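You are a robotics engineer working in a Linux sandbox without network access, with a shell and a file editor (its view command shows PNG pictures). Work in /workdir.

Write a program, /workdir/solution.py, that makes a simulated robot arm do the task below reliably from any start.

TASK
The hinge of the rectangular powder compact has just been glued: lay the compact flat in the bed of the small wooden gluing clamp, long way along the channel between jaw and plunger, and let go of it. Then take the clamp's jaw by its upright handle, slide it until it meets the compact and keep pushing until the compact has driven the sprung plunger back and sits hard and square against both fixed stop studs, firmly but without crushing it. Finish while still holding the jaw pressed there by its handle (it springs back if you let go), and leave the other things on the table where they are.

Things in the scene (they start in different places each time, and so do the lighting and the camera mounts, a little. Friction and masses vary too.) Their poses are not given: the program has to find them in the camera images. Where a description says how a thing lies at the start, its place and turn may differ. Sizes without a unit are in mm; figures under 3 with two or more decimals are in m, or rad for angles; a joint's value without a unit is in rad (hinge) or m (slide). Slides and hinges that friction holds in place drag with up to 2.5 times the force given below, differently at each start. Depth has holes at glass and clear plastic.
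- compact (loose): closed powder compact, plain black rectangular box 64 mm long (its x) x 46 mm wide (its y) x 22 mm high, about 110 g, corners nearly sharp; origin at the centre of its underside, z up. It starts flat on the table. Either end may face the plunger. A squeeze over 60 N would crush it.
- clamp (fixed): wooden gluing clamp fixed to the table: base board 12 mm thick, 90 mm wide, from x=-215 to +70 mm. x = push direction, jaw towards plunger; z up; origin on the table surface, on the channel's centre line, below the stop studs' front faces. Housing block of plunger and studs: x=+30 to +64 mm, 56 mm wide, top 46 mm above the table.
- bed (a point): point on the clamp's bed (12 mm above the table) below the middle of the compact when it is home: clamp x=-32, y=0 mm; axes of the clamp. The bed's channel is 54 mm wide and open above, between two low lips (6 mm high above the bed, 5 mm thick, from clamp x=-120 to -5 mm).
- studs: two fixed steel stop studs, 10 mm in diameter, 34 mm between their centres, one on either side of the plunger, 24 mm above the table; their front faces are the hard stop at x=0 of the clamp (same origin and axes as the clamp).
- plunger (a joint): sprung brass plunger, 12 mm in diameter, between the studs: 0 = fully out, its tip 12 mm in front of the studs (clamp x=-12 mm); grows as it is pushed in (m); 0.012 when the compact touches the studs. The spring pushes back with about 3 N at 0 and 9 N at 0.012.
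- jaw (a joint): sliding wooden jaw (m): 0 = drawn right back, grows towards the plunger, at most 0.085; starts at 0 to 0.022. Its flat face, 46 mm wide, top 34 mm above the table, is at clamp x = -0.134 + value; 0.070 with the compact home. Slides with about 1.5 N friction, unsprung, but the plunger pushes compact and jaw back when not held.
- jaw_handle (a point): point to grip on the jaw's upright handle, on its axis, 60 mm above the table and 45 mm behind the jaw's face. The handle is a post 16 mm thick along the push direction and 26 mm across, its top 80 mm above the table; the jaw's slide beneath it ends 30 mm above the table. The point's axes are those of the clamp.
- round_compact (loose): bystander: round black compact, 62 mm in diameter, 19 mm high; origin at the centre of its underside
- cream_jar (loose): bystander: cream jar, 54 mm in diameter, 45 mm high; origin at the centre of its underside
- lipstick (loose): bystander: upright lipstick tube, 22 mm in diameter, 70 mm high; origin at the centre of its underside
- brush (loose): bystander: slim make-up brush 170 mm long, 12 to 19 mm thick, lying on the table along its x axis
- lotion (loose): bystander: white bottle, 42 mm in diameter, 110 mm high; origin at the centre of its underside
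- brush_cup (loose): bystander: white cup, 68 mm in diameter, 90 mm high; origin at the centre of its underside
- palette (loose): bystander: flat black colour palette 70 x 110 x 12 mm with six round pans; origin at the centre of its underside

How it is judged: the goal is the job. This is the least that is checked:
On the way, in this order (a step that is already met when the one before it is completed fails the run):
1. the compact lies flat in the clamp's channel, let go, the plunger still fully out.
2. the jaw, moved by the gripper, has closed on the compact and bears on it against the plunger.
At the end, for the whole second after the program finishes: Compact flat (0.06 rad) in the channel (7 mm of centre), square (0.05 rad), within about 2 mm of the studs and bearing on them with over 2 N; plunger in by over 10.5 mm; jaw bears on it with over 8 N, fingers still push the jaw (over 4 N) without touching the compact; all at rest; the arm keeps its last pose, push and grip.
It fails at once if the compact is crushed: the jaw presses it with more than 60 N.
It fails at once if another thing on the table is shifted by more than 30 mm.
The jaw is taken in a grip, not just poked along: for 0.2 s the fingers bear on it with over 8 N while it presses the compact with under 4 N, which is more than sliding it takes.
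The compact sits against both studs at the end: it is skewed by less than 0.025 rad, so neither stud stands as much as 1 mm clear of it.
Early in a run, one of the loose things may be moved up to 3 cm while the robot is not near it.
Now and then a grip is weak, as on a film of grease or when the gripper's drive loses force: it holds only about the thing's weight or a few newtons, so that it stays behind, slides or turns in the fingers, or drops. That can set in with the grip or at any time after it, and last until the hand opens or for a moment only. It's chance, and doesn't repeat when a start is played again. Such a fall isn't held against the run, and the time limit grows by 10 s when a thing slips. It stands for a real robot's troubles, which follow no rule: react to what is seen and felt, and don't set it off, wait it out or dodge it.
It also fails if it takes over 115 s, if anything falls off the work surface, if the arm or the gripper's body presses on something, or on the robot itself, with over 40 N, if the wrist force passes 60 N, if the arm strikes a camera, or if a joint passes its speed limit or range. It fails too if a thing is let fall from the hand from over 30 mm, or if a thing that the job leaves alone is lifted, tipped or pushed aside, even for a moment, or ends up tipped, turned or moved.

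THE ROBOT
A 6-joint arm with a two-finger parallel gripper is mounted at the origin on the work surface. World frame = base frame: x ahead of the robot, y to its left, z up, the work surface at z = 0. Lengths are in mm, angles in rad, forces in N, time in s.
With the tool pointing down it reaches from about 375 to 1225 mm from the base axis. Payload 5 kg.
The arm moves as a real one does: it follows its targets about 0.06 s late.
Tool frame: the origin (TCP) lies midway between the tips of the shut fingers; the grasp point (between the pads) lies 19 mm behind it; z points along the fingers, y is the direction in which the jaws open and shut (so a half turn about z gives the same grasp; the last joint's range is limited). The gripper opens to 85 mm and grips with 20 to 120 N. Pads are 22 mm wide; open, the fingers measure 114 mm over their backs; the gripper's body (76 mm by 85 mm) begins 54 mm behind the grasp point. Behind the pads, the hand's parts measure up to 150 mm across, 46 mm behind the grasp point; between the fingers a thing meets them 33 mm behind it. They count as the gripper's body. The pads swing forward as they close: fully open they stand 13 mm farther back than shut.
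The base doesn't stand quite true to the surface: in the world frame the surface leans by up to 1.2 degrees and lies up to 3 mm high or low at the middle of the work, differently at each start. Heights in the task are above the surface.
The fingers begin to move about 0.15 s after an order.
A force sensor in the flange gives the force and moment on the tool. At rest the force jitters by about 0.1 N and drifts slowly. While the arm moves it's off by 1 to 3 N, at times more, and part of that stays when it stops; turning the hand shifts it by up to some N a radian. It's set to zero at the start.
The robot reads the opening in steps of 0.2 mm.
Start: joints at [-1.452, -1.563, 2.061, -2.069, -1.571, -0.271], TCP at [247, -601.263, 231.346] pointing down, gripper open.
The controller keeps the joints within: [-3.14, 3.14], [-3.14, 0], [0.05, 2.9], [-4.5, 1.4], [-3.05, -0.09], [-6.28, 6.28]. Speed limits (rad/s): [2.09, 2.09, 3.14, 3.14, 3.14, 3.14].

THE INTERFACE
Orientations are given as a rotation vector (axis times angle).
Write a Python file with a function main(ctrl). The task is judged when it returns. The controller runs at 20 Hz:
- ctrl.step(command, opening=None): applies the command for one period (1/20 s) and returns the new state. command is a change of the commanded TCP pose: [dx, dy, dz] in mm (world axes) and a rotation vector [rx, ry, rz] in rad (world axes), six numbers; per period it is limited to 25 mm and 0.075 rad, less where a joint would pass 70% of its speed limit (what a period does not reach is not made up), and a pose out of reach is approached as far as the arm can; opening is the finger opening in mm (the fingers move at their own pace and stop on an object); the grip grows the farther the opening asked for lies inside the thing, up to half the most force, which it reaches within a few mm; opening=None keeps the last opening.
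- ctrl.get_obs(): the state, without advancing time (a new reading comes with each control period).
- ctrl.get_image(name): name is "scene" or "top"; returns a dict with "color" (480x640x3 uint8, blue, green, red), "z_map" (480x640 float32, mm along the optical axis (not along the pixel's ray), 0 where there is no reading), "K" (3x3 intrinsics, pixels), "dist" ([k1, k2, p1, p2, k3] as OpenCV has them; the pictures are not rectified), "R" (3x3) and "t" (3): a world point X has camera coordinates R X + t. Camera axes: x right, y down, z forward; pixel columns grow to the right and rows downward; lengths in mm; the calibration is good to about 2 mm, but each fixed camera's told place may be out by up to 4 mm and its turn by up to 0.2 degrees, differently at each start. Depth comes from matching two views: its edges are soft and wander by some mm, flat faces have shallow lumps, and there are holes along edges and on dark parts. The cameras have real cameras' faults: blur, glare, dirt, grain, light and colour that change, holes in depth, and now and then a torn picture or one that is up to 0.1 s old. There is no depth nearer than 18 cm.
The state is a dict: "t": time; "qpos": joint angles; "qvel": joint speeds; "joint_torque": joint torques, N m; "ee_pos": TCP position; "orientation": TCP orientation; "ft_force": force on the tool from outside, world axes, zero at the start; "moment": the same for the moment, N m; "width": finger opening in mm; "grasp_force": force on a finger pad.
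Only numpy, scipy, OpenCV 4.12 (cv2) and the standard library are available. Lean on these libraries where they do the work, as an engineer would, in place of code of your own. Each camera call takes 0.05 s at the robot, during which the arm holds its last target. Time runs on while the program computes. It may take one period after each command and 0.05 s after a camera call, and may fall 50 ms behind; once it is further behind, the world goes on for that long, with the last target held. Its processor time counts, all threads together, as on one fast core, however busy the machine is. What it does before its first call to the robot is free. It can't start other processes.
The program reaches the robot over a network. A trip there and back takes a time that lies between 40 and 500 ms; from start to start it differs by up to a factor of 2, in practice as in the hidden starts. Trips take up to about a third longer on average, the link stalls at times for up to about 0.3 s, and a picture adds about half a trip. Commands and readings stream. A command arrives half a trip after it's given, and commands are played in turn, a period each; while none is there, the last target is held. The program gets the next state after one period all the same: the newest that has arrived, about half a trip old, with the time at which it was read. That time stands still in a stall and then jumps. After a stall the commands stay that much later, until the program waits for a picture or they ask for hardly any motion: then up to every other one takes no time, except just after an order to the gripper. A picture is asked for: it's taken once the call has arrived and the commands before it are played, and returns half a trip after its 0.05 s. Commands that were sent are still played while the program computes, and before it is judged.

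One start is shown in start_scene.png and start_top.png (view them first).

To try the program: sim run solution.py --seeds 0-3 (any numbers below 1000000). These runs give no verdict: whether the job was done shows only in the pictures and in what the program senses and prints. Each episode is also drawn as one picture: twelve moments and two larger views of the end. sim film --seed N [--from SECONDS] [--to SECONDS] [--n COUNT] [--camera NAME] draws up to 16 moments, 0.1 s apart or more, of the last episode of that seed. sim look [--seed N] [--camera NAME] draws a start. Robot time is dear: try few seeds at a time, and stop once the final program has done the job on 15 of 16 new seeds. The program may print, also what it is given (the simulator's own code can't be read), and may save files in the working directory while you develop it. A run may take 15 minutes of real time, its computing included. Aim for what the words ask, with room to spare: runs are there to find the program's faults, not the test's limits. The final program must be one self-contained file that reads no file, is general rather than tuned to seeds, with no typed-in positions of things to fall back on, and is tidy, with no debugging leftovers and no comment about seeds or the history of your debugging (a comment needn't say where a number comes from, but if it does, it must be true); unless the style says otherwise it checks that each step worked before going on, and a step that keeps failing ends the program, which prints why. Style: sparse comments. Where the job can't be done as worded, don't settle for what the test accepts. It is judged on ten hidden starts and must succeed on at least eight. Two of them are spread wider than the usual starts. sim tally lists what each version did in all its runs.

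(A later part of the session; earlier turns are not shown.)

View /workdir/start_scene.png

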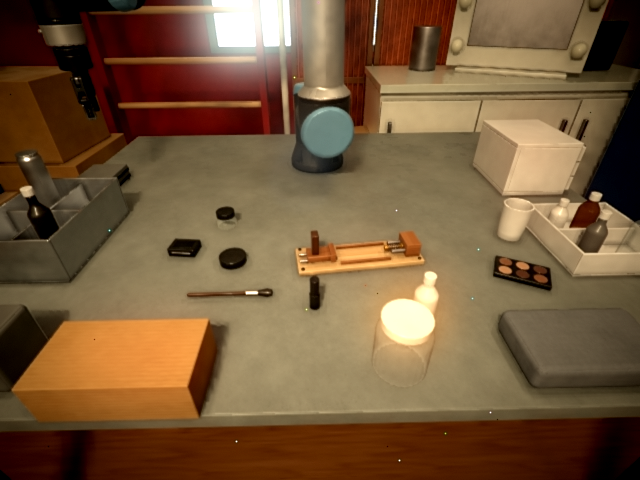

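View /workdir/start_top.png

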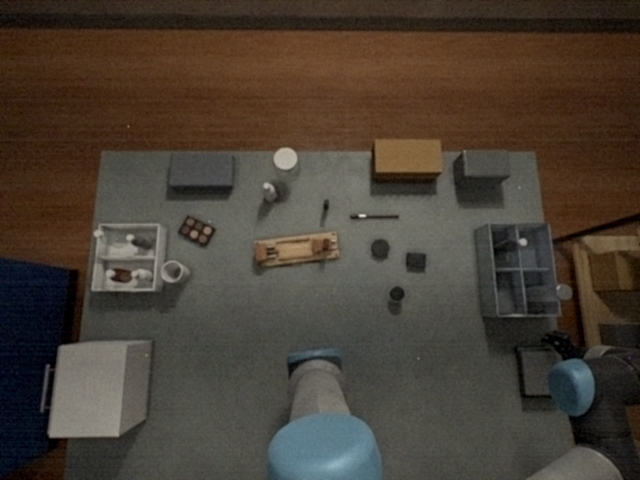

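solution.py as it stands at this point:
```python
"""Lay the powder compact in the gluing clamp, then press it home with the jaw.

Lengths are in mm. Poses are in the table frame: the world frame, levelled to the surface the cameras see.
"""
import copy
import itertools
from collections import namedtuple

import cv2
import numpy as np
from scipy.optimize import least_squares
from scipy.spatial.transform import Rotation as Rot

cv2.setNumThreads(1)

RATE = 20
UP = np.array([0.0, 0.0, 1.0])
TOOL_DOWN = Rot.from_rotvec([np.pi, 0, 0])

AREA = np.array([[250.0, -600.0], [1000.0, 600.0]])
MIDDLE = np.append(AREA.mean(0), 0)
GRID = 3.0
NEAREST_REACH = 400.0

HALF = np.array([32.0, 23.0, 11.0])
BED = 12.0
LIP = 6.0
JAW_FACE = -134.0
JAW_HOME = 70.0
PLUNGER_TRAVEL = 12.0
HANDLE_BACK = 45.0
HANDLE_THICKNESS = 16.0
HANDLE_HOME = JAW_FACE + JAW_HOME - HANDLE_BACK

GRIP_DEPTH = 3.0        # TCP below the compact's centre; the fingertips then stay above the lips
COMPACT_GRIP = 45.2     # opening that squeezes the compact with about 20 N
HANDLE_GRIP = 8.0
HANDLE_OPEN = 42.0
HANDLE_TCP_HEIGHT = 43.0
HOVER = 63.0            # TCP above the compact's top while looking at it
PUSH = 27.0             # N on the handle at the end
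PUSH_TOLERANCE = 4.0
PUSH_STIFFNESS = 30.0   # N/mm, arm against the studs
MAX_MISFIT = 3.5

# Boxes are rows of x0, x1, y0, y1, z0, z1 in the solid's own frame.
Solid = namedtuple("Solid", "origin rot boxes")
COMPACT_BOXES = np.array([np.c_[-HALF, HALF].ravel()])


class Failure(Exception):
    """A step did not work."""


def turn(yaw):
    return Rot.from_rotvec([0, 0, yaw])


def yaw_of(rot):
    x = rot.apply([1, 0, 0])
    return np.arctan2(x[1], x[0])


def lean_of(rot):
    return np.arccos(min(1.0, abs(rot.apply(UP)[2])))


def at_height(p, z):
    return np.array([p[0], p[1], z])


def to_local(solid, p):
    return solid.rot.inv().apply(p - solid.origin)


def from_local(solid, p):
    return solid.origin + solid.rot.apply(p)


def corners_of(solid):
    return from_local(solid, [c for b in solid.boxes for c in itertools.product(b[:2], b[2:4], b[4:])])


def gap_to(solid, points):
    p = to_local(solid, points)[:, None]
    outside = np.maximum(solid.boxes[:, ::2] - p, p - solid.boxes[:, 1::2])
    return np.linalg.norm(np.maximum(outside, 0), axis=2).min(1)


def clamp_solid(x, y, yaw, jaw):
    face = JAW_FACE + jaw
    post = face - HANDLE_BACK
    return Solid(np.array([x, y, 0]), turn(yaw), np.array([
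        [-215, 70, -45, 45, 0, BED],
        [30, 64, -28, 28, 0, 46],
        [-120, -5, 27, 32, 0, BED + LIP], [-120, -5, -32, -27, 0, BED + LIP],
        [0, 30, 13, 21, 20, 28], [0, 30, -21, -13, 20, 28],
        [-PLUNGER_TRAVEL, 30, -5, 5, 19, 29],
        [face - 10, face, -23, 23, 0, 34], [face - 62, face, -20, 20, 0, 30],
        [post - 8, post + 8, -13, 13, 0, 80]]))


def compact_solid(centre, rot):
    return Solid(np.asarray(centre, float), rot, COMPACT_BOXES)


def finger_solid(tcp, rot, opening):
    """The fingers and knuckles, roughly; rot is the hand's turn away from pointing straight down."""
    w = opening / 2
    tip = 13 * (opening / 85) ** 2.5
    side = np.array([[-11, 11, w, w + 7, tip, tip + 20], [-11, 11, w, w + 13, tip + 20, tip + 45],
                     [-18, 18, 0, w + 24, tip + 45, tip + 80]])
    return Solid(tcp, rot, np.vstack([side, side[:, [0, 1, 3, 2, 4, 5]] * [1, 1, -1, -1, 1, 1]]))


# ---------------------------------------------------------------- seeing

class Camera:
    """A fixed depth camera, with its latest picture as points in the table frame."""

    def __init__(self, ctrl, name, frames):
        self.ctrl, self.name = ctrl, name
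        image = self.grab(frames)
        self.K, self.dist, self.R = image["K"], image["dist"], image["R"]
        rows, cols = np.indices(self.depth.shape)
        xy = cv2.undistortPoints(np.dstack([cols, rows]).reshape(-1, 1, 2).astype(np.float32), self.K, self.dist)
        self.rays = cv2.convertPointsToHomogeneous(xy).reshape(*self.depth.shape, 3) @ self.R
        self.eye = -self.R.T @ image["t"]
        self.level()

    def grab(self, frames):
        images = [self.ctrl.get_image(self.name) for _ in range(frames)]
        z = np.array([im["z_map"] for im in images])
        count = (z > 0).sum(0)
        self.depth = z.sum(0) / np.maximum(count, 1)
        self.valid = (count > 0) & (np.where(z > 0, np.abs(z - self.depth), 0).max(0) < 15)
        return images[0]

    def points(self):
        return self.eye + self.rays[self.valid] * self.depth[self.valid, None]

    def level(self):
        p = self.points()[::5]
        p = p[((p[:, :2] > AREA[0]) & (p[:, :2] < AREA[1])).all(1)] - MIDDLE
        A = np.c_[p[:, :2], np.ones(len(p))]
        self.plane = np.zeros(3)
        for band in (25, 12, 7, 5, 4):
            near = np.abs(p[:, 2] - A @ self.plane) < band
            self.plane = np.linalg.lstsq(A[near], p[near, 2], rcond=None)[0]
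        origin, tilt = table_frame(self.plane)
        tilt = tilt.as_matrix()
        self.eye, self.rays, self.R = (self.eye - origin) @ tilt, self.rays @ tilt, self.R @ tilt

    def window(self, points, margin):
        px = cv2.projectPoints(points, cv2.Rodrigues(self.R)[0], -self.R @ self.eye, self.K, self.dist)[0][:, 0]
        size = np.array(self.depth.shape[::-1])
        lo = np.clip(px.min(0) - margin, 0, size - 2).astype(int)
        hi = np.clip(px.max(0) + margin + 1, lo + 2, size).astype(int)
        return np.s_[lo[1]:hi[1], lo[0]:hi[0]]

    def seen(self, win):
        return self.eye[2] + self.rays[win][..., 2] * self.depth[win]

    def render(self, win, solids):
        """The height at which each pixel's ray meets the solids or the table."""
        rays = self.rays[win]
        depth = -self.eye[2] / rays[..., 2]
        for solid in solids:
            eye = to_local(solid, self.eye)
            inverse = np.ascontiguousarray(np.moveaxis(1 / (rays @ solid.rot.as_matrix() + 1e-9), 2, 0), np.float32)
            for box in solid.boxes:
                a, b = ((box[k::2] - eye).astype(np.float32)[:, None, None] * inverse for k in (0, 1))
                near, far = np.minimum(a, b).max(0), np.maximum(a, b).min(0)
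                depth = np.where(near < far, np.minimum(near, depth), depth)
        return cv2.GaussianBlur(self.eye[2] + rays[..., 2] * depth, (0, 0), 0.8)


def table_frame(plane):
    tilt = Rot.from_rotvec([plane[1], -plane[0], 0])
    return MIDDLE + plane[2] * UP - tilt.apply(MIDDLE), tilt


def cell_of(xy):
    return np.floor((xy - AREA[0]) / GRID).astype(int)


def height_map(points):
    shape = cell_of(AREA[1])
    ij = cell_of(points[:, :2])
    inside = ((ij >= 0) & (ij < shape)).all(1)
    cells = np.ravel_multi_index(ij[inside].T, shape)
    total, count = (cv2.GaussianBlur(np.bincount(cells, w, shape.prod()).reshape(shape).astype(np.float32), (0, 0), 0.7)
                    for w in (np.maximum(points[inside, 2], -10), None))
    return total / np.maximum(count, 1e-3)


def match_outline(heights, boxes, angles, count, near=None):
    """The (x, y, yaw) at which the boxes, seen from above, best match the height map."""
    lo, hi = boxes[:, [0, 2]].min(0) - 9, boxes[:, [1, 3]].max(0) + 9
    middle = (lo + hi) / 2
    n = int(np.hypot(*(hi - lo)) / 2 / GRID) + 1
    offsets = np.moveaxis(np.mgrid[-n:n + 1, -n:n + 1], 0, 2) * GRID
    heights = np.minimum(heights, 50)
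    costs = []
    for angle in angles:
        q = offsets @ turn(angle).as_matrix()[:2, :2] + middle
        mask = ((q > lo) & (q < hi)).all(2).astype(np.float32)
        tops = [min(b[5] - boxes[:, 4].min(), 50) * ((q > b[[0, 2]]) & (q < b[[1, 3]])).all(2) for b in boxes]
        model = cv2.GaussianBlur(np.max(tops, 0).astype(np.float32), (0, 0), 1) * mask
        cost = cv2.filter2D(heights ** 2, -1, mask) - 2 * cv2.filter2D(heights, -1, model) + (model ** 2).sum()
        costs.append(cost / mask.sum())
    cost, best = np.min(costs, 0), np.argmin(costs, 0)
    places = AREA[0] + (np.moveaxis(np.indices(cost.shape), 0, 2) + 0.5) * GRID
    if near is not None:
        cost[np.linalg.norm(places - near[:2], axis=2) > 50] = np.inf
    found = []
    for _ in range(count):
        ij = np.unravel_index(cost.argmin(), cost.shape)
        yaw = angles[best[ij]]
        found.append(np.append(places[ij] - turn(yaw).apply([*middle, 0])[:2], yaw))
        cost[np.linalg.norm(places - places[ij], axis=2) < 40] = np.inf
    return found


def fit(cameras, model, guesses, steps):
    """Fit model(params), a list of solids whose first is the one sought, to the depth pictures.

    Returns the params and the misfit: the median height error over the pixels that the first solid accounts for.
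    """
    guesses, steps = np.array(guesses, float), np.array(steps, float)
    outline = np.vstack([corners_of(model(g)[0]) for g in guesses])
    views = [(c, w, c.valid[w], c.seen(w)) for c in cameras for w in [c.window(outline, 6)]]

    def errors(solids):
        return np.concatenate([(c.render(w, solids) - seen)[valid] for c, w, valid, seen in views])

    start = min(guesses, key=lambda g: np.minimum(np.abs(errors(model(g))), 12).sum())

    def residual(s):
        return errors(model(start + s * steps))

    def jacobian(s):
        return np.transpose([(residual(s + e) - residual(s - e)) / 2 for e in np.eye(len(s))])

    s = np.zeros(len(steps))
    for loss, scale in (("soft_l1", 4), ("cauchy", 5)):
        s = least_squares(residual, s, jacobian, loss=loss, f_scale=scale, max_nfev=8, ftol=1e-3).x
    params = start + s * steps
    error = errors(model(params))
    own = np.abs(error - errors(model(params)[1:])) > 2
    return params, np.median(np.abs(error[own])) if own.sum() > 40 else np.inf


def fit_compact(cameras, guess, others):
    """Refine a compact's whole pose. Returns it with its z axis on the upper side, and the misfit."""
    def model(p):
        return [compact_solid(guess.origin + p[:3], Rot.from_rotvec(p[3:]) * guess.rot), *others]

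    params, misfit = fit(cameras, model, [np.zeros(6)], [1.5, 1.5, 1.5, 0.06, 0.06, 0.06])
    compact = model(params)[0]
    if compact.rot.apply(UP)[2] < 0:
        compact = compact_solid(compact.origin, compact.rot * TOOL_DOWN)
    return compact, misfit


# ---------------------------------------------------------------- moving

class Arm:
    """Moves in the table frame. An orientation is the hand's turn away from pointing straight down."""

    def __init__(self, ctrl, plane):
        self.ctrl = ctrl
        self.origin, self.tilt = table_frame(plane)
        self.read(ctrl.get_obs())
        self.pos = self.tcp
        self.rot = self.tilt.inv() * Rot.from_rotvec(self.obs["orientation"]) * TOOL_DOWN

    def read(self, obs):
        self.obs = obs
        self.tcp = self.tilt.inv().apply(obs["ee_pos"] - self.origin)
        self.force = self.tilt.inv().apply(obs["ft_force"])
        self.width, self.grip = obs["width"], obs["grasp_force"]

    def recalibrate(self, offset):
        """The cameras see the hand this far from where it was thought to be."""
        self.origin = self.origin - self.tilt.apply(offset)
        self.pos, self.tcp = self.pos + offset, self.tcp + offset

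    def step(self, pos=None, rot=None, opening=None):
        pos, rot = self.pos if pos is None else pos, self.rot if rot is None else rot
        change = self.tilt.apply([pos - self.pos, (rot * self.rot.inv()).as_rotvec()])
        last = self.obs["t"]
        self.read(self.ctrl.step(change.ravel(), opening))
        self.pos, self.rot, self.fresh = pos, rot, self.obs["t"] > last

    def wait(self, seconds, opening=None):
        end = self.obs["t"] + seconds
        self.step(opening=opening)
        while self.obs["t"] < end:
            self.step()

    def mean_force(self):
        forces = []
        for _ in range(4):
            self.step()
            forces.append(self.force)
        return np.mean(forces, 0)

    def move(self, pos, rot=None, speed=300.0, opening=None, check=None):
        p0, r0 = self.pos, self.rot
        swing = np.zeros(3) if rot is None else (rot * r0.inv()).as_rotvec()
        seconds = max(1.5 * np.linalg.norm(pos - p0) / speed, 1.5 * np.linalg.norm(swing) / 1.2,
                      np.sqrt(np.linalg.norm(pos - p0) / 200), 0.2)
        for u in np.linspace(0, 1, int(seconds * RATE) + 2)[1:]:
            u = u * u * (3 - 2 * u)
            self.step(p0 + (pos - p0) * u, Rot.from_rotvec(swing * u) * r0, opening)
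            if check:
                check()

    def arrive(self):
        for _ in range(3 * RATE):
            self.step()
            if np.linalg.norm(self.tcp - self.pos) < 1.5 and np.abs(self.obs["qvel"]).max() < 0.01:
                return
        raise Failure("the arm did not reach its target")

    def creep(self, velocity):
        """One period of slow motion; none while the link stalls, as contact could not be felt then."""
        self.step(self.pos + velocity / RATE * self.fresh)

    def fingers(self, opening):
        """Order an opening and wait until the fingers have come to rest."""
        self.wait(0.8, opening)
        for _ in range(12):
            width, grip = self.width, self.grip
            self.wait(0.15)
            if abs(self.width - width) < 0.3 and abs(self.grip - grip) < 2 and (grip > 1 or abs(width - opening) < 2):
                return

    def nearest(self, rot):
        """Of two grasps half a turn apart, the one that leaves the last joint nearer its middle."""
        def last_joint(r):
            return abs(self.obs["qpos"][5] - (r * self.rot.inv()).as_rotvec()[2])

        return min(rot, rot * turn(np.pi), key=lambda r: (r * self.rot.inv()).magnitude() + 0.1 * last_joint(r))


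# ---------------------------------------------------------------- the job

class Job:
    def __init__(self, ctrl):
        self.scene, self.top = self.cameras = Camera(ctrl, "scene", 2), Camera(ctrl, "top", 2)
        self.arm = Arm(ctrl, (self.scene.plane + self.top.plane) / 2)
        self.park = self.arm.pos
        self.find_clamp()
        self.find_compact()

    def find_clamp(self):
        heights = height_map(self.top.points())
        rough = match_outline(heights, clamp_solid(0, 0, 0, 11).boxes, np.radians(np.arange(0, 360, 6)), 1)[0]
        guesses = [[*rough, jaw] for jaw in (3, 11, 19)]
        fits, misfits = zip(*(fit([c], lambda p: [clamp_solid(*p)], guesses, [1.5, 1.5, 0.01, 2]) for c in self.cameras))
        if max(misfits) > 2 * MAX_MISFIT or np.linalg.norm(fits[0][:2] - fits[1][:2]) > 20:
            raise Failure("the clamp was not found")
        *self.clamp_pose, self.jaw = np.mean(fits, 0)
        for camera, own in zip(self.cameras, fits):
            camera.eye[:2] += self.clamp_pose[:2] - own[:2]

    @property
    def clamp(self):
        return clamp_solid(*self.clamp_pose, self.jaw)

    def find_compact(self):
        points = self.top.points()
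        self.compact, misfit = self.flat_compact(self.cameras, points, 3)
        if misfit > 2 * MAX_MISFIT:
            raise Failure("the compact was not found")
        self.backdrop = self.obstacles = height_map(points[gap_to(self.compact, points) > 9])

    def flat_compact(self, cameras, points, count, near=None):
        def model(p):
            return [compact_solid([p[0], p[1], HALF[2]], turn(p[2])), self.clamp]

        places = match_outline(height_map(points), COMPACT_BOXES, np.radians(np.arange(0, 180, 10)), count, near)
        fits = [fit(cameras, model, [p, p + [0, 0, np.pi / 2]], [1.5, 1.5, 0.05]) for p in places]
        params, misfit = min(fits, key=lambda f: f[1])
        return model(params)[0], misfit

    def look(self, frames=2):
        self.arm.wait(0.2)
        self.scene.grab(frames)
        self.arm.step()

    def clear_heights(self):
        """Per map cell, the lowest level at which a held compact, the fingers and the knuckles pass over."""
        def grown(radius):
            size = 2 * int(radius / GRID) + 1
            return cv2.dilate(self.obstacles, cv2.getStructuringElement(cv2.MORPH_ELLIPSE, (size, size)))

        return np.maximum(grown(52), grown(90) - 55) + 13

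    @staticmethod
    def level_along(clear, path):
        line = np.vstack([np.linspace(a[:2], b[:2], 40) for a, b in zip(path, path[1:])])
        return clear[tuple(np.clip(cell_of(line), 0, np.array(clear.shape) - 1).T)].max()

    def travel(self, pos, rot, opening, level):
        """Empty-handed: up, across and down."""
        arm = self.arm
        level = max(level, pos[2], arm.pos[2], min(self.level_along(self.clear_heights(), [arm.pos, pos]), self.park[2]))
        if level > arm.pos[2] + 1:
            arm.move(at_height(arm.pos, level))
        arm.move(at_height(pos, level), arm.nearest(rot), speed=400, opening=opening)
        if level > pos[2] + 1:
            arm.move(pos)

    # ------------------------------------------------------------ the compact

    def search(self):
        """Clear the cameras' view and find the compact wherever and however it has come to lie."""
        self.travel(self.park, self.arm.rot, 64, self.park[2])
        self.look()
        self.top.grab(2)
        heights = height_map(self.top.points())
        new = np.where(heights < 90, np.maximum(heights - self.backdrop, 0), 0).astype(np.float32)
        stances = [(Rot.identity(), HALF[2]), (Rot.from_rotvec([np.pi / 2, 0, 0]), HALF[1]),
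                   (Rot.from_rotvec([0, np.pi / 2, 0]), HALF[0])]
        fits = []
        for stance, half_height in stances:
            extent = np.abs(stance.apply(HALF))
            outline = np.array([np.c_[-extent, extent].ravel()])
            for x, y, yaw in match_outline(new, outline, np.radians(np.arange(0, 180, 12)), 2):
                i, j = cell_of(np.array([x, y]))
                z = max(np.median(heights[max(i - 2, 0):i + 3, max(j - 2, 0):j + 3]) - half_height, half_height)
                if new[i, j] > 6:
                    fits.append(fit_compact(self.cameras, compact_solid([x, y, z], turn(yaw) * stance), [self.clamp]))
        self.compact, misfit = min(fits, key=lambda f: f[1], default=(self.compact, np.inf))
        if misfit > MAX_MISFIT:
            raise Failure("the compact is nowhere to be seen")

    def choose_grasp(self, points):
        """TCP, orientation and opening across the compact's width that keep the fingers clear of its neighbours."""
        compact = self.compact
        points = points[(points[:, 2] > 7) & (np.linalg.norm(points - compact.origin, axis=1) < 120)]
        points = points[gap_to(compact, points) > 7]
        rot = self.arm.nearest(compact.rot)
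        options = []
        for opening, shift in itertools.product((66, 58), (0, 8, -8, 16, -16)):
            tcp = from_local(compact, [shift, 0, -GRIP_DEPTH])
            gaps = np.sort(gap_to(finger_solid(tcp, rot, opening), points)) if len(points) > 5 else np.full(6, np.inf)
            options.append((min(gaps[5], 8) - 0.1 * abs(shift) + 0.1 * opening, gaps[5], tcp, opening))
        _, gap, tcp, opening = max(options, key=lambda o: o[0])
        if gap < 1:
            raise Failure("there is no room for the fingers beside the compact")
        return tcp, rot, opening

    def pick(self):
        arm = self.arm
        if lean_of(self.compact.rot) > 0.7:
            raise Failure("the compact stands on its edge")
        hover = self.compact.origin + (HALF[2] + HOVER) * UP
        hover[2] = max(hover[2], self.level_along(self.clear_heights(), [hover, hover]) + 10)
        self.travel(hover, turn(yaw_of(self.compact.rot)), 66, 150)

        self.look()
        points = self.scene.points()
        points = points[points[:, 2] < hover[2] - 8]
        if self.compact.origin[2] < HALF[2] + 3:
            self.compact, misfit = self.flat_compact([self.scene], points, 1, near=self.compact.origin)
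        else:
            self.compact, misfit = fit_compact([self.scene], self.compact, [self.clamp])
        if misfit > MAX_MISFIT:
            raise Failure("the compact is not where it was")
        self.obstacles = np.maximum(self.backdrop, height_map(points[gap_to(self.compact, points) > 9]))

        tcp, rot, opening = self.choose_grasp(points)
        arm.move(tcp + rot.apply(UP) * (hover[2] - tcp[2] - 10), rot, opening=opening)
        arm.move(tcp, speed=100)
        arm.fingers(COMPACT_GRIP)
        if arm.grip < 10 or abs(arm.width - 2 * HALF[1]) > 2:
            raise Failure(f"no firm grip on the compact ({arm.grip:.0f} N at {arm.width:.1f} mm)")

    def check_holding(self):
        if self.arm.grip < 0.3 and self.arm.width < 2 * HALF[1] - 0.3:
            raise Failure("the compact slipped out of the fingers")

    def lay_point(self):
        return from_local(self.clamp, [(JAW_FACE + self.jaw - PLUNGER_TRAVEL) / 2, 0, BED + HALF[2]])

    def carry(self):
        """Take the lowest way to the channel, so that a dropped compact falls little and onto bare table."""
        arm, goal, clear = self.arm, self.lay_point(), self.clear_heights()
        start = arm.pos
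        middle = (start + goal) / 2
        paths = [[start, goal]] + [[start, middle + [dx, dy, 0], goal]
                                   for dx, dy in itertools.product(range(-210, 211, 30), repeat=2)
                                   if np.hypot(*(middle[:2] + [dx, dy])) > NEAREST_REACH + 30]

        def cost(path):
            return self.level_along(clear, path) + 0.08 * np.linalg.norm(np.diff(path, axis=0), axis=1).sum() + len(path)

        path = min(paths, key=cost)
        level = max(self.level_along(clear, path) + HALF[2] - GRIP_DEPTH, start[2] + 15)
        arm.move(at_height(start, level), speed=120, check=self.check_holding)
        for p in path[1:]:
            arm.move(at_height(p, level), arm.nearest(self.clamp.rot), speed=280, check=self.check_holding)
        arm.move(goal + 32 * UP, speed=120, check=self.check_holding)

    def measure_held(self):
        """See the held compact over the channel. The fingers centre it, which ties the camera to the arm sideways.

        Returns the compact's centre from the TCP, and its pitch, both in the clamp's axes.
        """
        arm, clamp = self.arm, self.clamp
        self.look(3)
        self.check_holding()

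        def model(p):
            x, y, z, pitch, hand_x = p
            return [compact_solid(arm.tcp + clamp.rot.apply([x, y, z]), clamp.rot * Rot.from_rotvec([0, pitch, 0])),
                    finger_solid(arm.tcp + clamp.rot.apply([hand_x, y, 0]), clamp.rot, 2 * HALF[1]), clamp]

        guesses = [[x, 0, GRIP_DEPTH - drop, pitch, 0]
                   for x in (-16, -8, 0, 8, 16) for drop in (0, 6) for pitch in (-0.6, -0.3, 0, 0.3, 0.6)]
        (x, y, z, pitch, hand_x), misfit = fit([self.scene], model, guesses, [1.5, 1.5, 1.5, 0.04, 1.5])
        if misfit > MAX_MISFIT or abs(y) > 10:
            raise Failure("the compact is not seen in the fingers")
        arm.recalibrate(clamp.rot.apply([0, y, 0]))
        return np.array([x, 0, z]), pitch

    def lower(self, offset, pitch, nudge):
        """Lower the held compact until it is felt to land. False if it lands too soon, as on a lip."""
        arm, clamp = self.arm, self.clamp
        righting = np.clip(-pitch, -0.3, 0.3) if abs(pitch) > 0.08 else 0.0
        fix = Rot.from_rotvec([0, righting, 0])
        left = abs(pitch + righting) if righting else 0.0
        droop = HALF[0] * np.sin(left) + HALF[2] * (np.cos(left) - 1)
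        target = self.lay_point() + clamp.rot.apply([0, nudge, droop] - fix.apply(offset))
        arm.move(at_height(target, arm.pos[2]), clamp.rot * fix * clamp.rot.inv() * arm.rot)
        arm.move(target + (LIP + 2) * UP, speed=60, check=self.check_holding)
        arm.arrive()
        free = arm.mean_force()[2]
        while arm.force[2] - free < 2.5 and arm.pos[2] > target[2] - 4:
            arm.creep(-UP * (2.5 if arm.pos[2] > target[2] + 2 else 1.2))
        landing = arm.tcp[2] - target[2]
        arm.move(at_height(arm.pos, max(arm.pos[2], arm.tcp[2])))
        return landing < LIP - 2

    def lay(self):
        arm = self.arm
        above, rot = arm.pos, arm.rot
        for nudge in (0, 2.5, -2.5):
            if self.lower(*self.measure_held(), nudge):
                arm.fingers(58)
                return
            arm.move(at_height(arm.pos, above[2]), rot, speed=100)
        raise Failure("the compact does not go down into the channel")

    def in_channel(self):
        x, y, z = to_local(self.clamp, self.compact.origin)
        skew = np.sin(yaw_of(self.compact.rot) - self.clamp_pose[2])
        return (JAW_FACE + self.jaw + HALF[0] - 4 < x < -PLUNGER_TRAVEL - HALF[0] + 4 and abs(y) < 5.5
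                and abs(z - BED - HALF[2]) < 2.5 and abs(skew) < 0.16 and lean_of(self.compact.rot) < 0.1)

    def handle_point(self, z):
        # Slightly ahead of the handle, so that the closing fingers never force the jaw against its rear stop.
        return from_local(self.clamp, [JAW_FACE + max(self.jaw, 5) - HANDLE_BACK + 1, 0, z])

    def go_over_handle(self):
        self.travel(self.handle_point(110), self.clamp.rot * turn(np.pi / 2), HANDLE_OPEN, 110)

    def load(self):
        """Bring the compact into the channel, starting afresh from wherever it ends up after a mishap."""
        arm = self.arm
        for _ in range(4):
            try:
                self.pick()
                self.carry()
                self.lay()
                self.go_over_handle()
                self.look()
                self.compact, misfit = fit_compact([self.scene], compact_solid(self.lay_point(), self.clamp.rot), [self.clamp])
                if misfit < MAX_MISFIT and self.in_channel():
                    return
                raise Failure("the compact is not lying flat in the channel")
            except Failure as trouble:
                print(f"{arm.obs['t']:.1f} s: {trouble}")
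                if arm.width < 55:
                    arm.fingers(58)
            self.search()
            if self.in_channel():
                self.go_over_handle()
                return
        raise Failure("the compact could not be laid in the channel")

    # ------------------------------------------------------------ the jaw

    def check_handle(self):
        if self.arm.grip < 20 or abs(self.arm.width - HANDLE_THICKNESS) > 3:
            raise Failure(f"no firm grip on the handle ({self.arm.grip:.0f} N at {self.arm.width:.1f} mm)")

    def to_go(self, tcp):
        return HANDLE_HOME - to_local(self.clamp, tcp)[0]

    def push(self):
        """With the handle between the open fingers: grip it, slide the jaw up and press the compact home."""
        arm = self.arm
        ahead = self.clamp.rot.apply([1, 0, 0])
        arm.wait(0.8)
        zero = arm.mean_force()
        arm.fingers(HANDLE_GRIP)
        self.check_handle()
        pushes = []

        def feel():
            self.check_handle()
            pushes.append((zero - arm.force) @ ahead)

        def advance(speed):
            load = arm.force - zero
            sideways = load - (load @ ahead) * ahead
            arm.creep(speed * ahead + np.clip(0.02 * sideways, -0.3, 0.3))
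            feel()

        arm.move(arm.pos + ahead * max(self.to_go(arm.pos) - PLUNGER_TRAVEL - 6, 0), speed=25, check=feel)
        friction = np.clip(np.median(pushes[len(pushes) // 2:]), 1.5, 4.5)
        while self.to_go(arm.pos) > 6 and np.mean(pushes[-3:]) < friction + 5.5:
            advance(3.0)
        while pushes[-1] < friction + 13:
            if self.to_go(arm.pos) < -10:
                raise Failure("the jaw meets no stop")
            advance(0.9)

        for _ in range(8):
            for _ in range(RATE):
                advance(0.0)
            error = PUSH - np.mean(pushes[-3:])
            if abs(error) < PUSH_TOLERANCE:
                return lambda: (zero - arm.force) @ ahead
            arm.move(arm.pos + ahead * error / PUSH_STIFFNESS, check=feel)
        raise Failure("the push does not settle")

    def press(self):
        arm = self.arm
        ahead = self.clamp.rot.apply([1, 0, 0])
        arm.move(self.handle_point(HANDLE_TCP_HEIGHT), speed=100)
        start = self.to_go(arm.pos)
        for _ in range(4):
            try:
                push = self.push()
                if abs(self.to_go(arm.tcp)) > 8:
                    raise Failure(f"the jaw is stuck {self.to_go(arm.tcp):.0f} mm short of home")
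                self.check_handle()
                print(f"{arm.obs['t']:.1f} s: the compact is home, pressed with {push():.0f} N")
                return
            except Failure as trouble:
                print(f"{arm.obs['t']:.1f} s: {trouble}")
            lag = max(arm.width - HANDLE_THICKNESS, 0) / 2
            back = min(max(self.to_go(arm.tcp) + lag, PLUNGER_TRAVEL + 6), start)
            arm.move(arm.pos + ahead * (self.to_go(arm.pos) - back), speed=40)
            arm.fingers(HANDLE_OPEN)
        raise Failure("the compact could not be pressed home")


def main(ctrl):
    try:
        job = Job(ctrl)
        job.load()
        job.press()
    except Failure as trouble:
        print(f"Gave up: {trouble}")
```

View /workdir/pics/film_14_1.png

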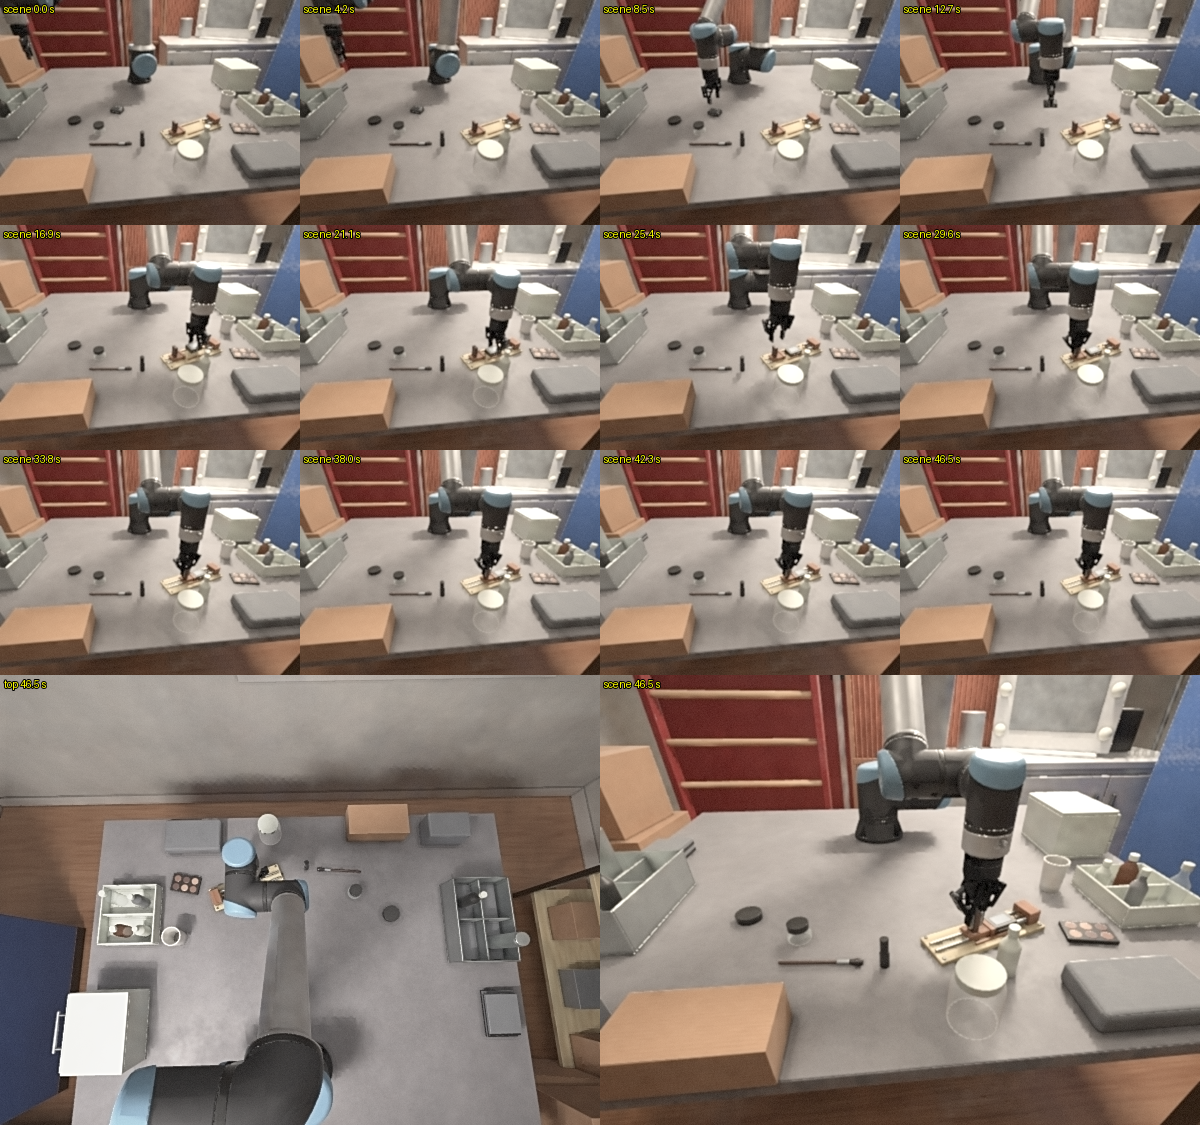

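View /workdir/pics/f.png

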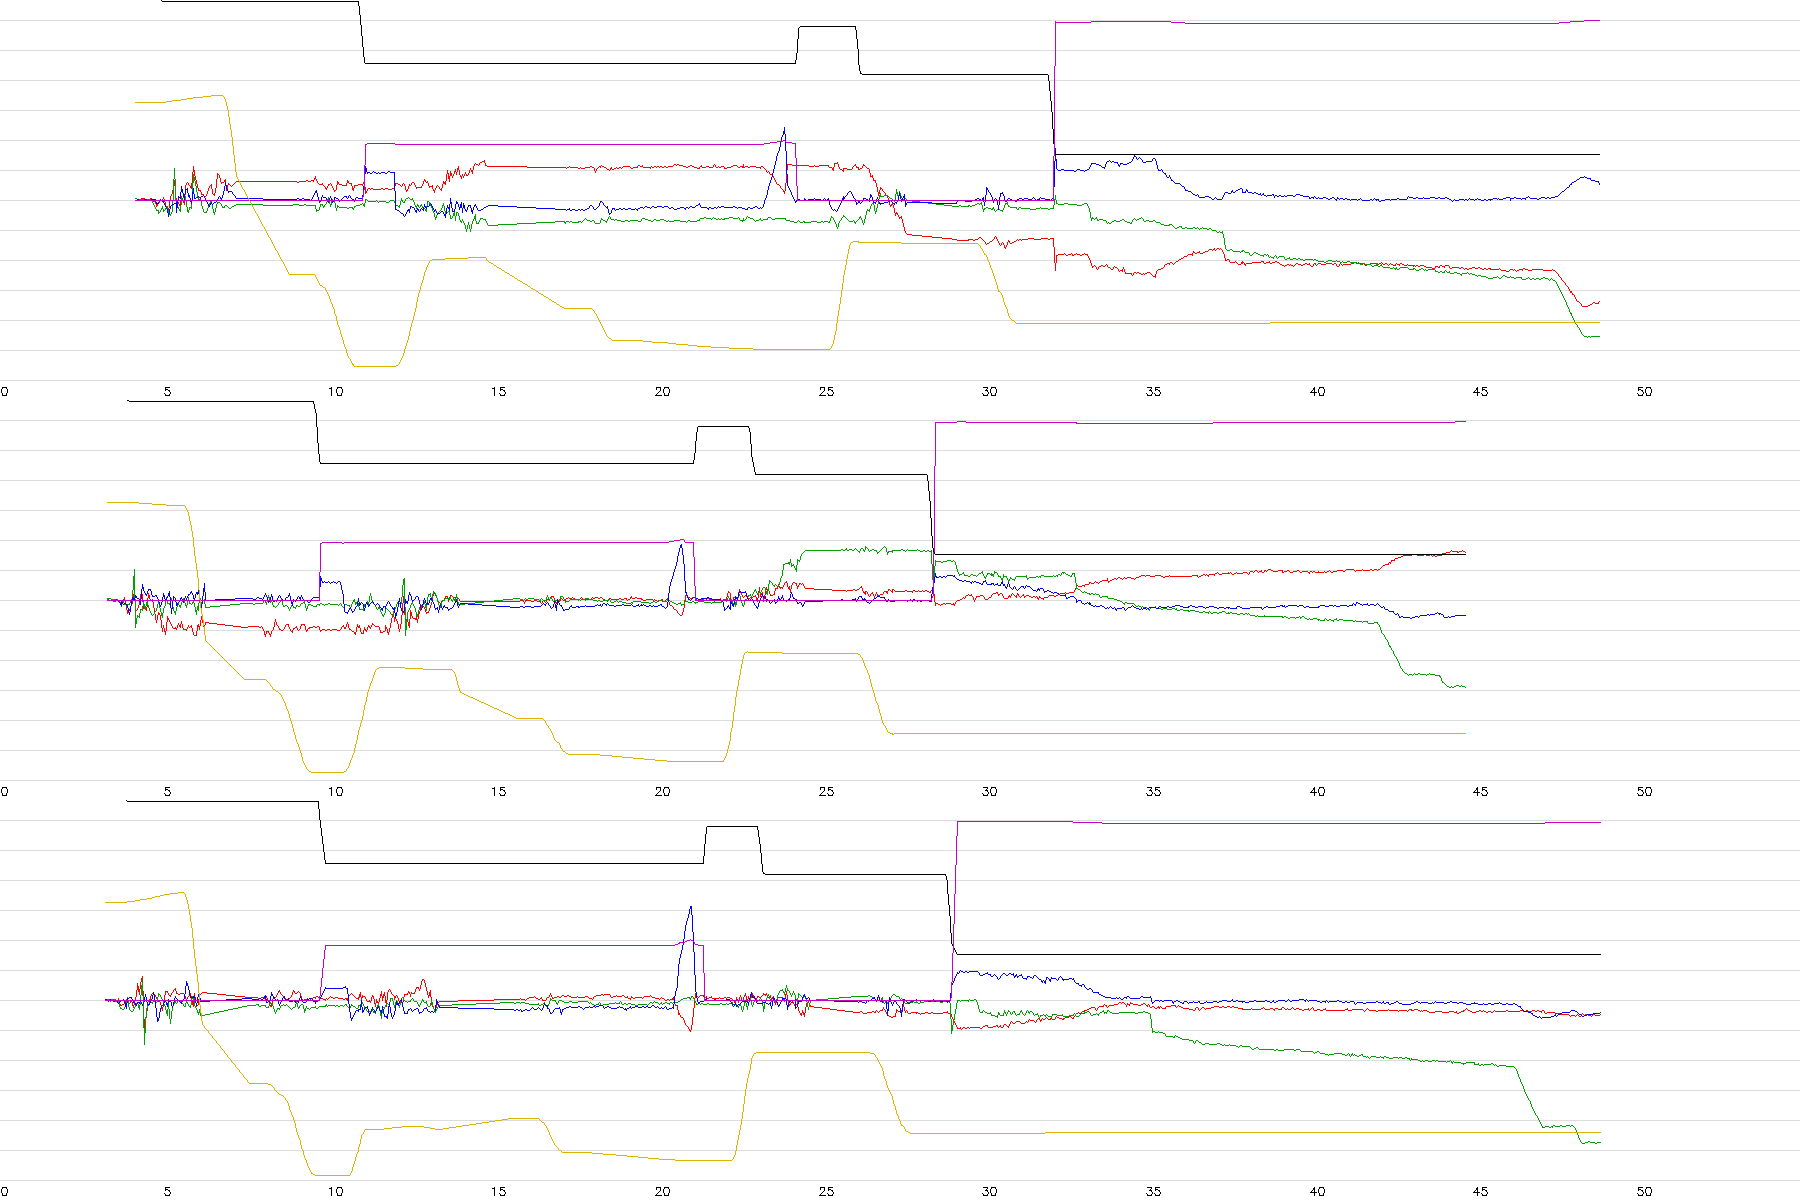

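```bash
cd /workdir; cat > off.py <<'E'
import pickle,sys,glob,numpy as np,cv2,time
import solution as S
from solution import *
np.set_printoptions(precision=2,suppress=True,linewidth=200)
class Fake:
    def __init__(s,ims): s.ims=ims; s.i=0
    def get_image(s,n):
        while s.ims[s.i][0]!=n: s.i+=1
        s.i+=1; return s.ims[s.i-1][2]
    def get_obs(s): return s.ims[max(s.i-1,0)][1]
    def step(s,c,op=None):
        s.k=getattr(s,'k',0)+.05; o=dict(s.ims[min(s.i,len(s.ims)-1)][1]); o['t']=o['t']+s.k; return o
def load(f):
    L,I=pickle.load(open(f,'rb')); c=Fake(I); return Job(c),c,np.array(L)
E
cat > t3.py <<'E'
from off import *
rng=np.random.default_rng(0);ims=[]
for f in sorted(glob.glob('data/r_*.pkl')):
    j,c,L=load(f); print(f,[(n,round(o['t'],1)) for n,o,_ in c.ims])
    j.scene.grab(2); P=j.scene.points(); P=P[P[:,2]<77]
    ims.append(np.hstack([cv2.applyColorMap(np.clip(h*3,0,255).astype('u1'),cv2.COLORMAP_TURBO)[::-1,::-1] for h in (j.backdrop,height_map(P))]))
    c.i+=3; j.scene.grab(2); R=[];t=time.time()
    for k in range(10):
        g=compact_solid(j.lay_point()+rng.uniform(-4,4,3)*[1.5,1,.6],Rot.from_rotvec(rng.uniform(-.1,.1,3))*j.clamp.rot)
        s,m=fit_compact([j.scene],g,[j.clamp]); R.append(np.r_[s.origin-j.lay_point(),(j.clamp.rot.inv()*s.rot).as_rotvec()*10,m])
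    print(np.mean(R,0),np.std(R,0),(time.time()-t)/10)
cv2.imwrite('pics/res.png',np.vstack([np.hstack(ims[:2]),np.hstack(ims[2:4])]))
E
OMP_NUM_THREADS=1 python3 t3.py
```

View /workdir/pics/res.png

```text
data/r_20750.pkl [('scene', 0.4), ('scene', 0.9), ('top', 1.4), ('top', 2.0), ('scene', 6.7), ('scene', 7.2), ('scene', 14.0), ('scene', 14.7), ('scene', 15.1), ('scene', 25.8), ('scene', 26.2)]
[ 0.42  0.02 -0.55  0.36 -0.21 -0.26  0.99] [0.63 0.31 0.13 0.19 0.07 0.13 0.06] 0.13762829303741456
data/r_36047.pkl [('scene', 0.5), ('scene', 1.1), ('top', 1.6), ('top', 2.3), ('scene', 6.9), ('scene', 7.6), ('scene', 14.1), ('scene', 14.8), ('scene', 15.6), ('scene', 25.4), ('scene', 26.1)]
[-1.02 -0.02  0.11  0.09  0.18 -0.3   0.99] [0.71 0.21 0.41 0.25 0.12 0.18 0.07] 0.12261741161346436
data/r_45367.pkl [('scene', 0.5), ('scene', 1.3), ('top', 2.0), ('top', 2.8), ('scene', 8.2), ('scene', 8.8), ('scene', 15.7), ('scene', 16.4), ('scene', 17.2), ('scene', 28.4), ('scene', 29.2)]
[ 0.04  0.16 -0.27  0.05 -0.16  0.56  0.84] [0.21 0.16 0.08 0.11 0.07 0.12 0.02] 0.10152385234832764
data/r_82153.pkl [('scene', 0.4), ('scene', 1.0), ('top', 1.5), ('top', 2.0), ('scene', 6.9), ('scene', 7.4), ('scene', 14.6), ('scene', 15.2), ('scene', 15.8), ('scene', 25.1), ('scene', 25.6)]
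[ 0.18 -0.11 -0.34  0.12 -0.06  0.26  0.77] [0.08 0.11 0.05 0.04 0.02 0.03 0.01] 0.1294731616973877
```

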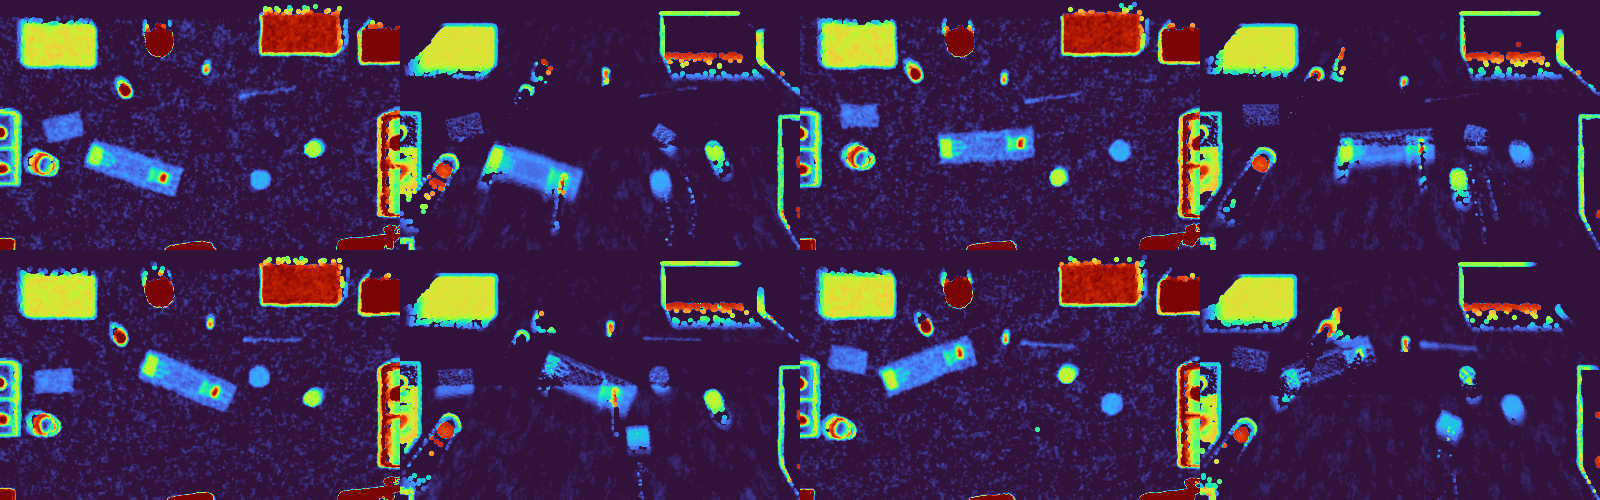

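```bash
cd /workdir; python3 - <<'E'
s=open('solution.py').read()
def rep(a,b):
    global s
    assert s.count(a)==1,a
    s=s.replace(a,b)
rep('''    def points(self):
        return self.eye + self.rays[self.valid] * self.depth[self.valid, None]
''','''    def points(self, keep=True):
        keep = self.valid & keep
        return self.eye + self.rays[keep] * self.depth[keep, None]

    def smooth_pixels(self):
        """Pixels away from big depth steps, where readings fly off into empty space."""
        kernel = np.ones((3, 3), np.uint8)
        return cv2.dilate(self.depth * self.valid, kernel) - cv2.erode(np.where(self.valid, self.depth, 1e6), kernel) < 35
''')
rep("inside = ((ij >= 0) & (ij < shape)).all(1)","inside = ((ij >= 0) & (ij < shape)).all(1) & (points[:, 2] > -15)")
rep("(np.maximum(points[inside, 2], -10), None)","(points[inside, 2], None)")
rep("np.maximum(count, 1e-3)","np.maximum(count, 0.2)")
rep("PUSH_TOLERANCE = 4.0","PUSH_TOLERANCE = 3.0")
rep("PUSH_STIFFNESS = 30.0","PUSH_STIFFNESS = 25.0")
rep("MAX_MISFIT = 3.5","MAX_MISFIT = 2.8")
rep('''        points = self.top.points()
        self.compact, misfit = self.flat_compact(self.cameras, points, 3)
        if misfit > 2 * MAX_MISFIT:
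            raise Failure("the compact was not found")
        self.backdrop = self.obstacles = height_map(points[gap_to(self.compact, points) > 9])
''','''        for _ in range(4):
            points = self.top.points()
            self.compact, misfit = self.flat_compact(self.cameras, points, 3)
            if misfit < 0.8 * MAX_MISFIT:
                self.backdrop = self.obstacles = height_map(points[gap_to(self.compact, points) > 9])
                return
            for camera in self.cameras:
                camera.grab(3)
        raise Failure("the compact was not found")
''')
rep("points = self.scene.points()\n","points = self.scene.points(self.scene.smooth_pixels())\n")
rep('''        if misfit > MAX_MISFIT or abs(y) > 10:
            raise Failure("the compact is not seen in the fingers")
''','''        if misfit > 1.3 * MAX_MISFIT or abs(y) > 8:
            print("The held compact is not seen clearly; lowering it by feel.")
            return GRIP_DEPTH * UP, 0.0
''')
rep('''        arm.move(target + (LIP + 2) * UP, speed=60, check=self.check_holding)
''','''        arm.move(target + 15 * UP, speed=60, check=self.check_holding)
''')
rep('''            arm.creep(-UP * (2.5 if arm.pos[2] > target[2] + 2 else 1.2))
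''','''            arm.creep(-UP * np.clip(0.4 * (arm.pos[2] - target[2]), 1.2, 4))
            self.check_holding()
''')
rep('''            if self.lower(*self.measure_held(), nudge):
                arm.fingers(58)
                return
            arm.move(at_height(arm.pos, above[2]), rot, speed=100)
        raise Failure("the compact does not go down into the channel")
''','''            arm.move(at_height(arm.pos, above[2]), rot, speed=100)
            if self.lower(*self.measure_held(), nudge):
                arm.fingers(58)
                return
        raise Failure("the compact does not go down into the channel")
''')
rep("x < -PLUNGER_TRAVEL - HALF[0] + 4","x < -PLUNGER_TRAVEL - HALF[0] - 4")
open('solution.py','w').write(s)
E
sed -i 's/P=j.scene.points();/P=j.scene.points(j.scene.smooth_pixels());/; s/range(10)/range(1)/' t3.py; OMP_NUM_THREADS=1 python3 t3.py >/dev/null
```

View /workdir/pics/res.png

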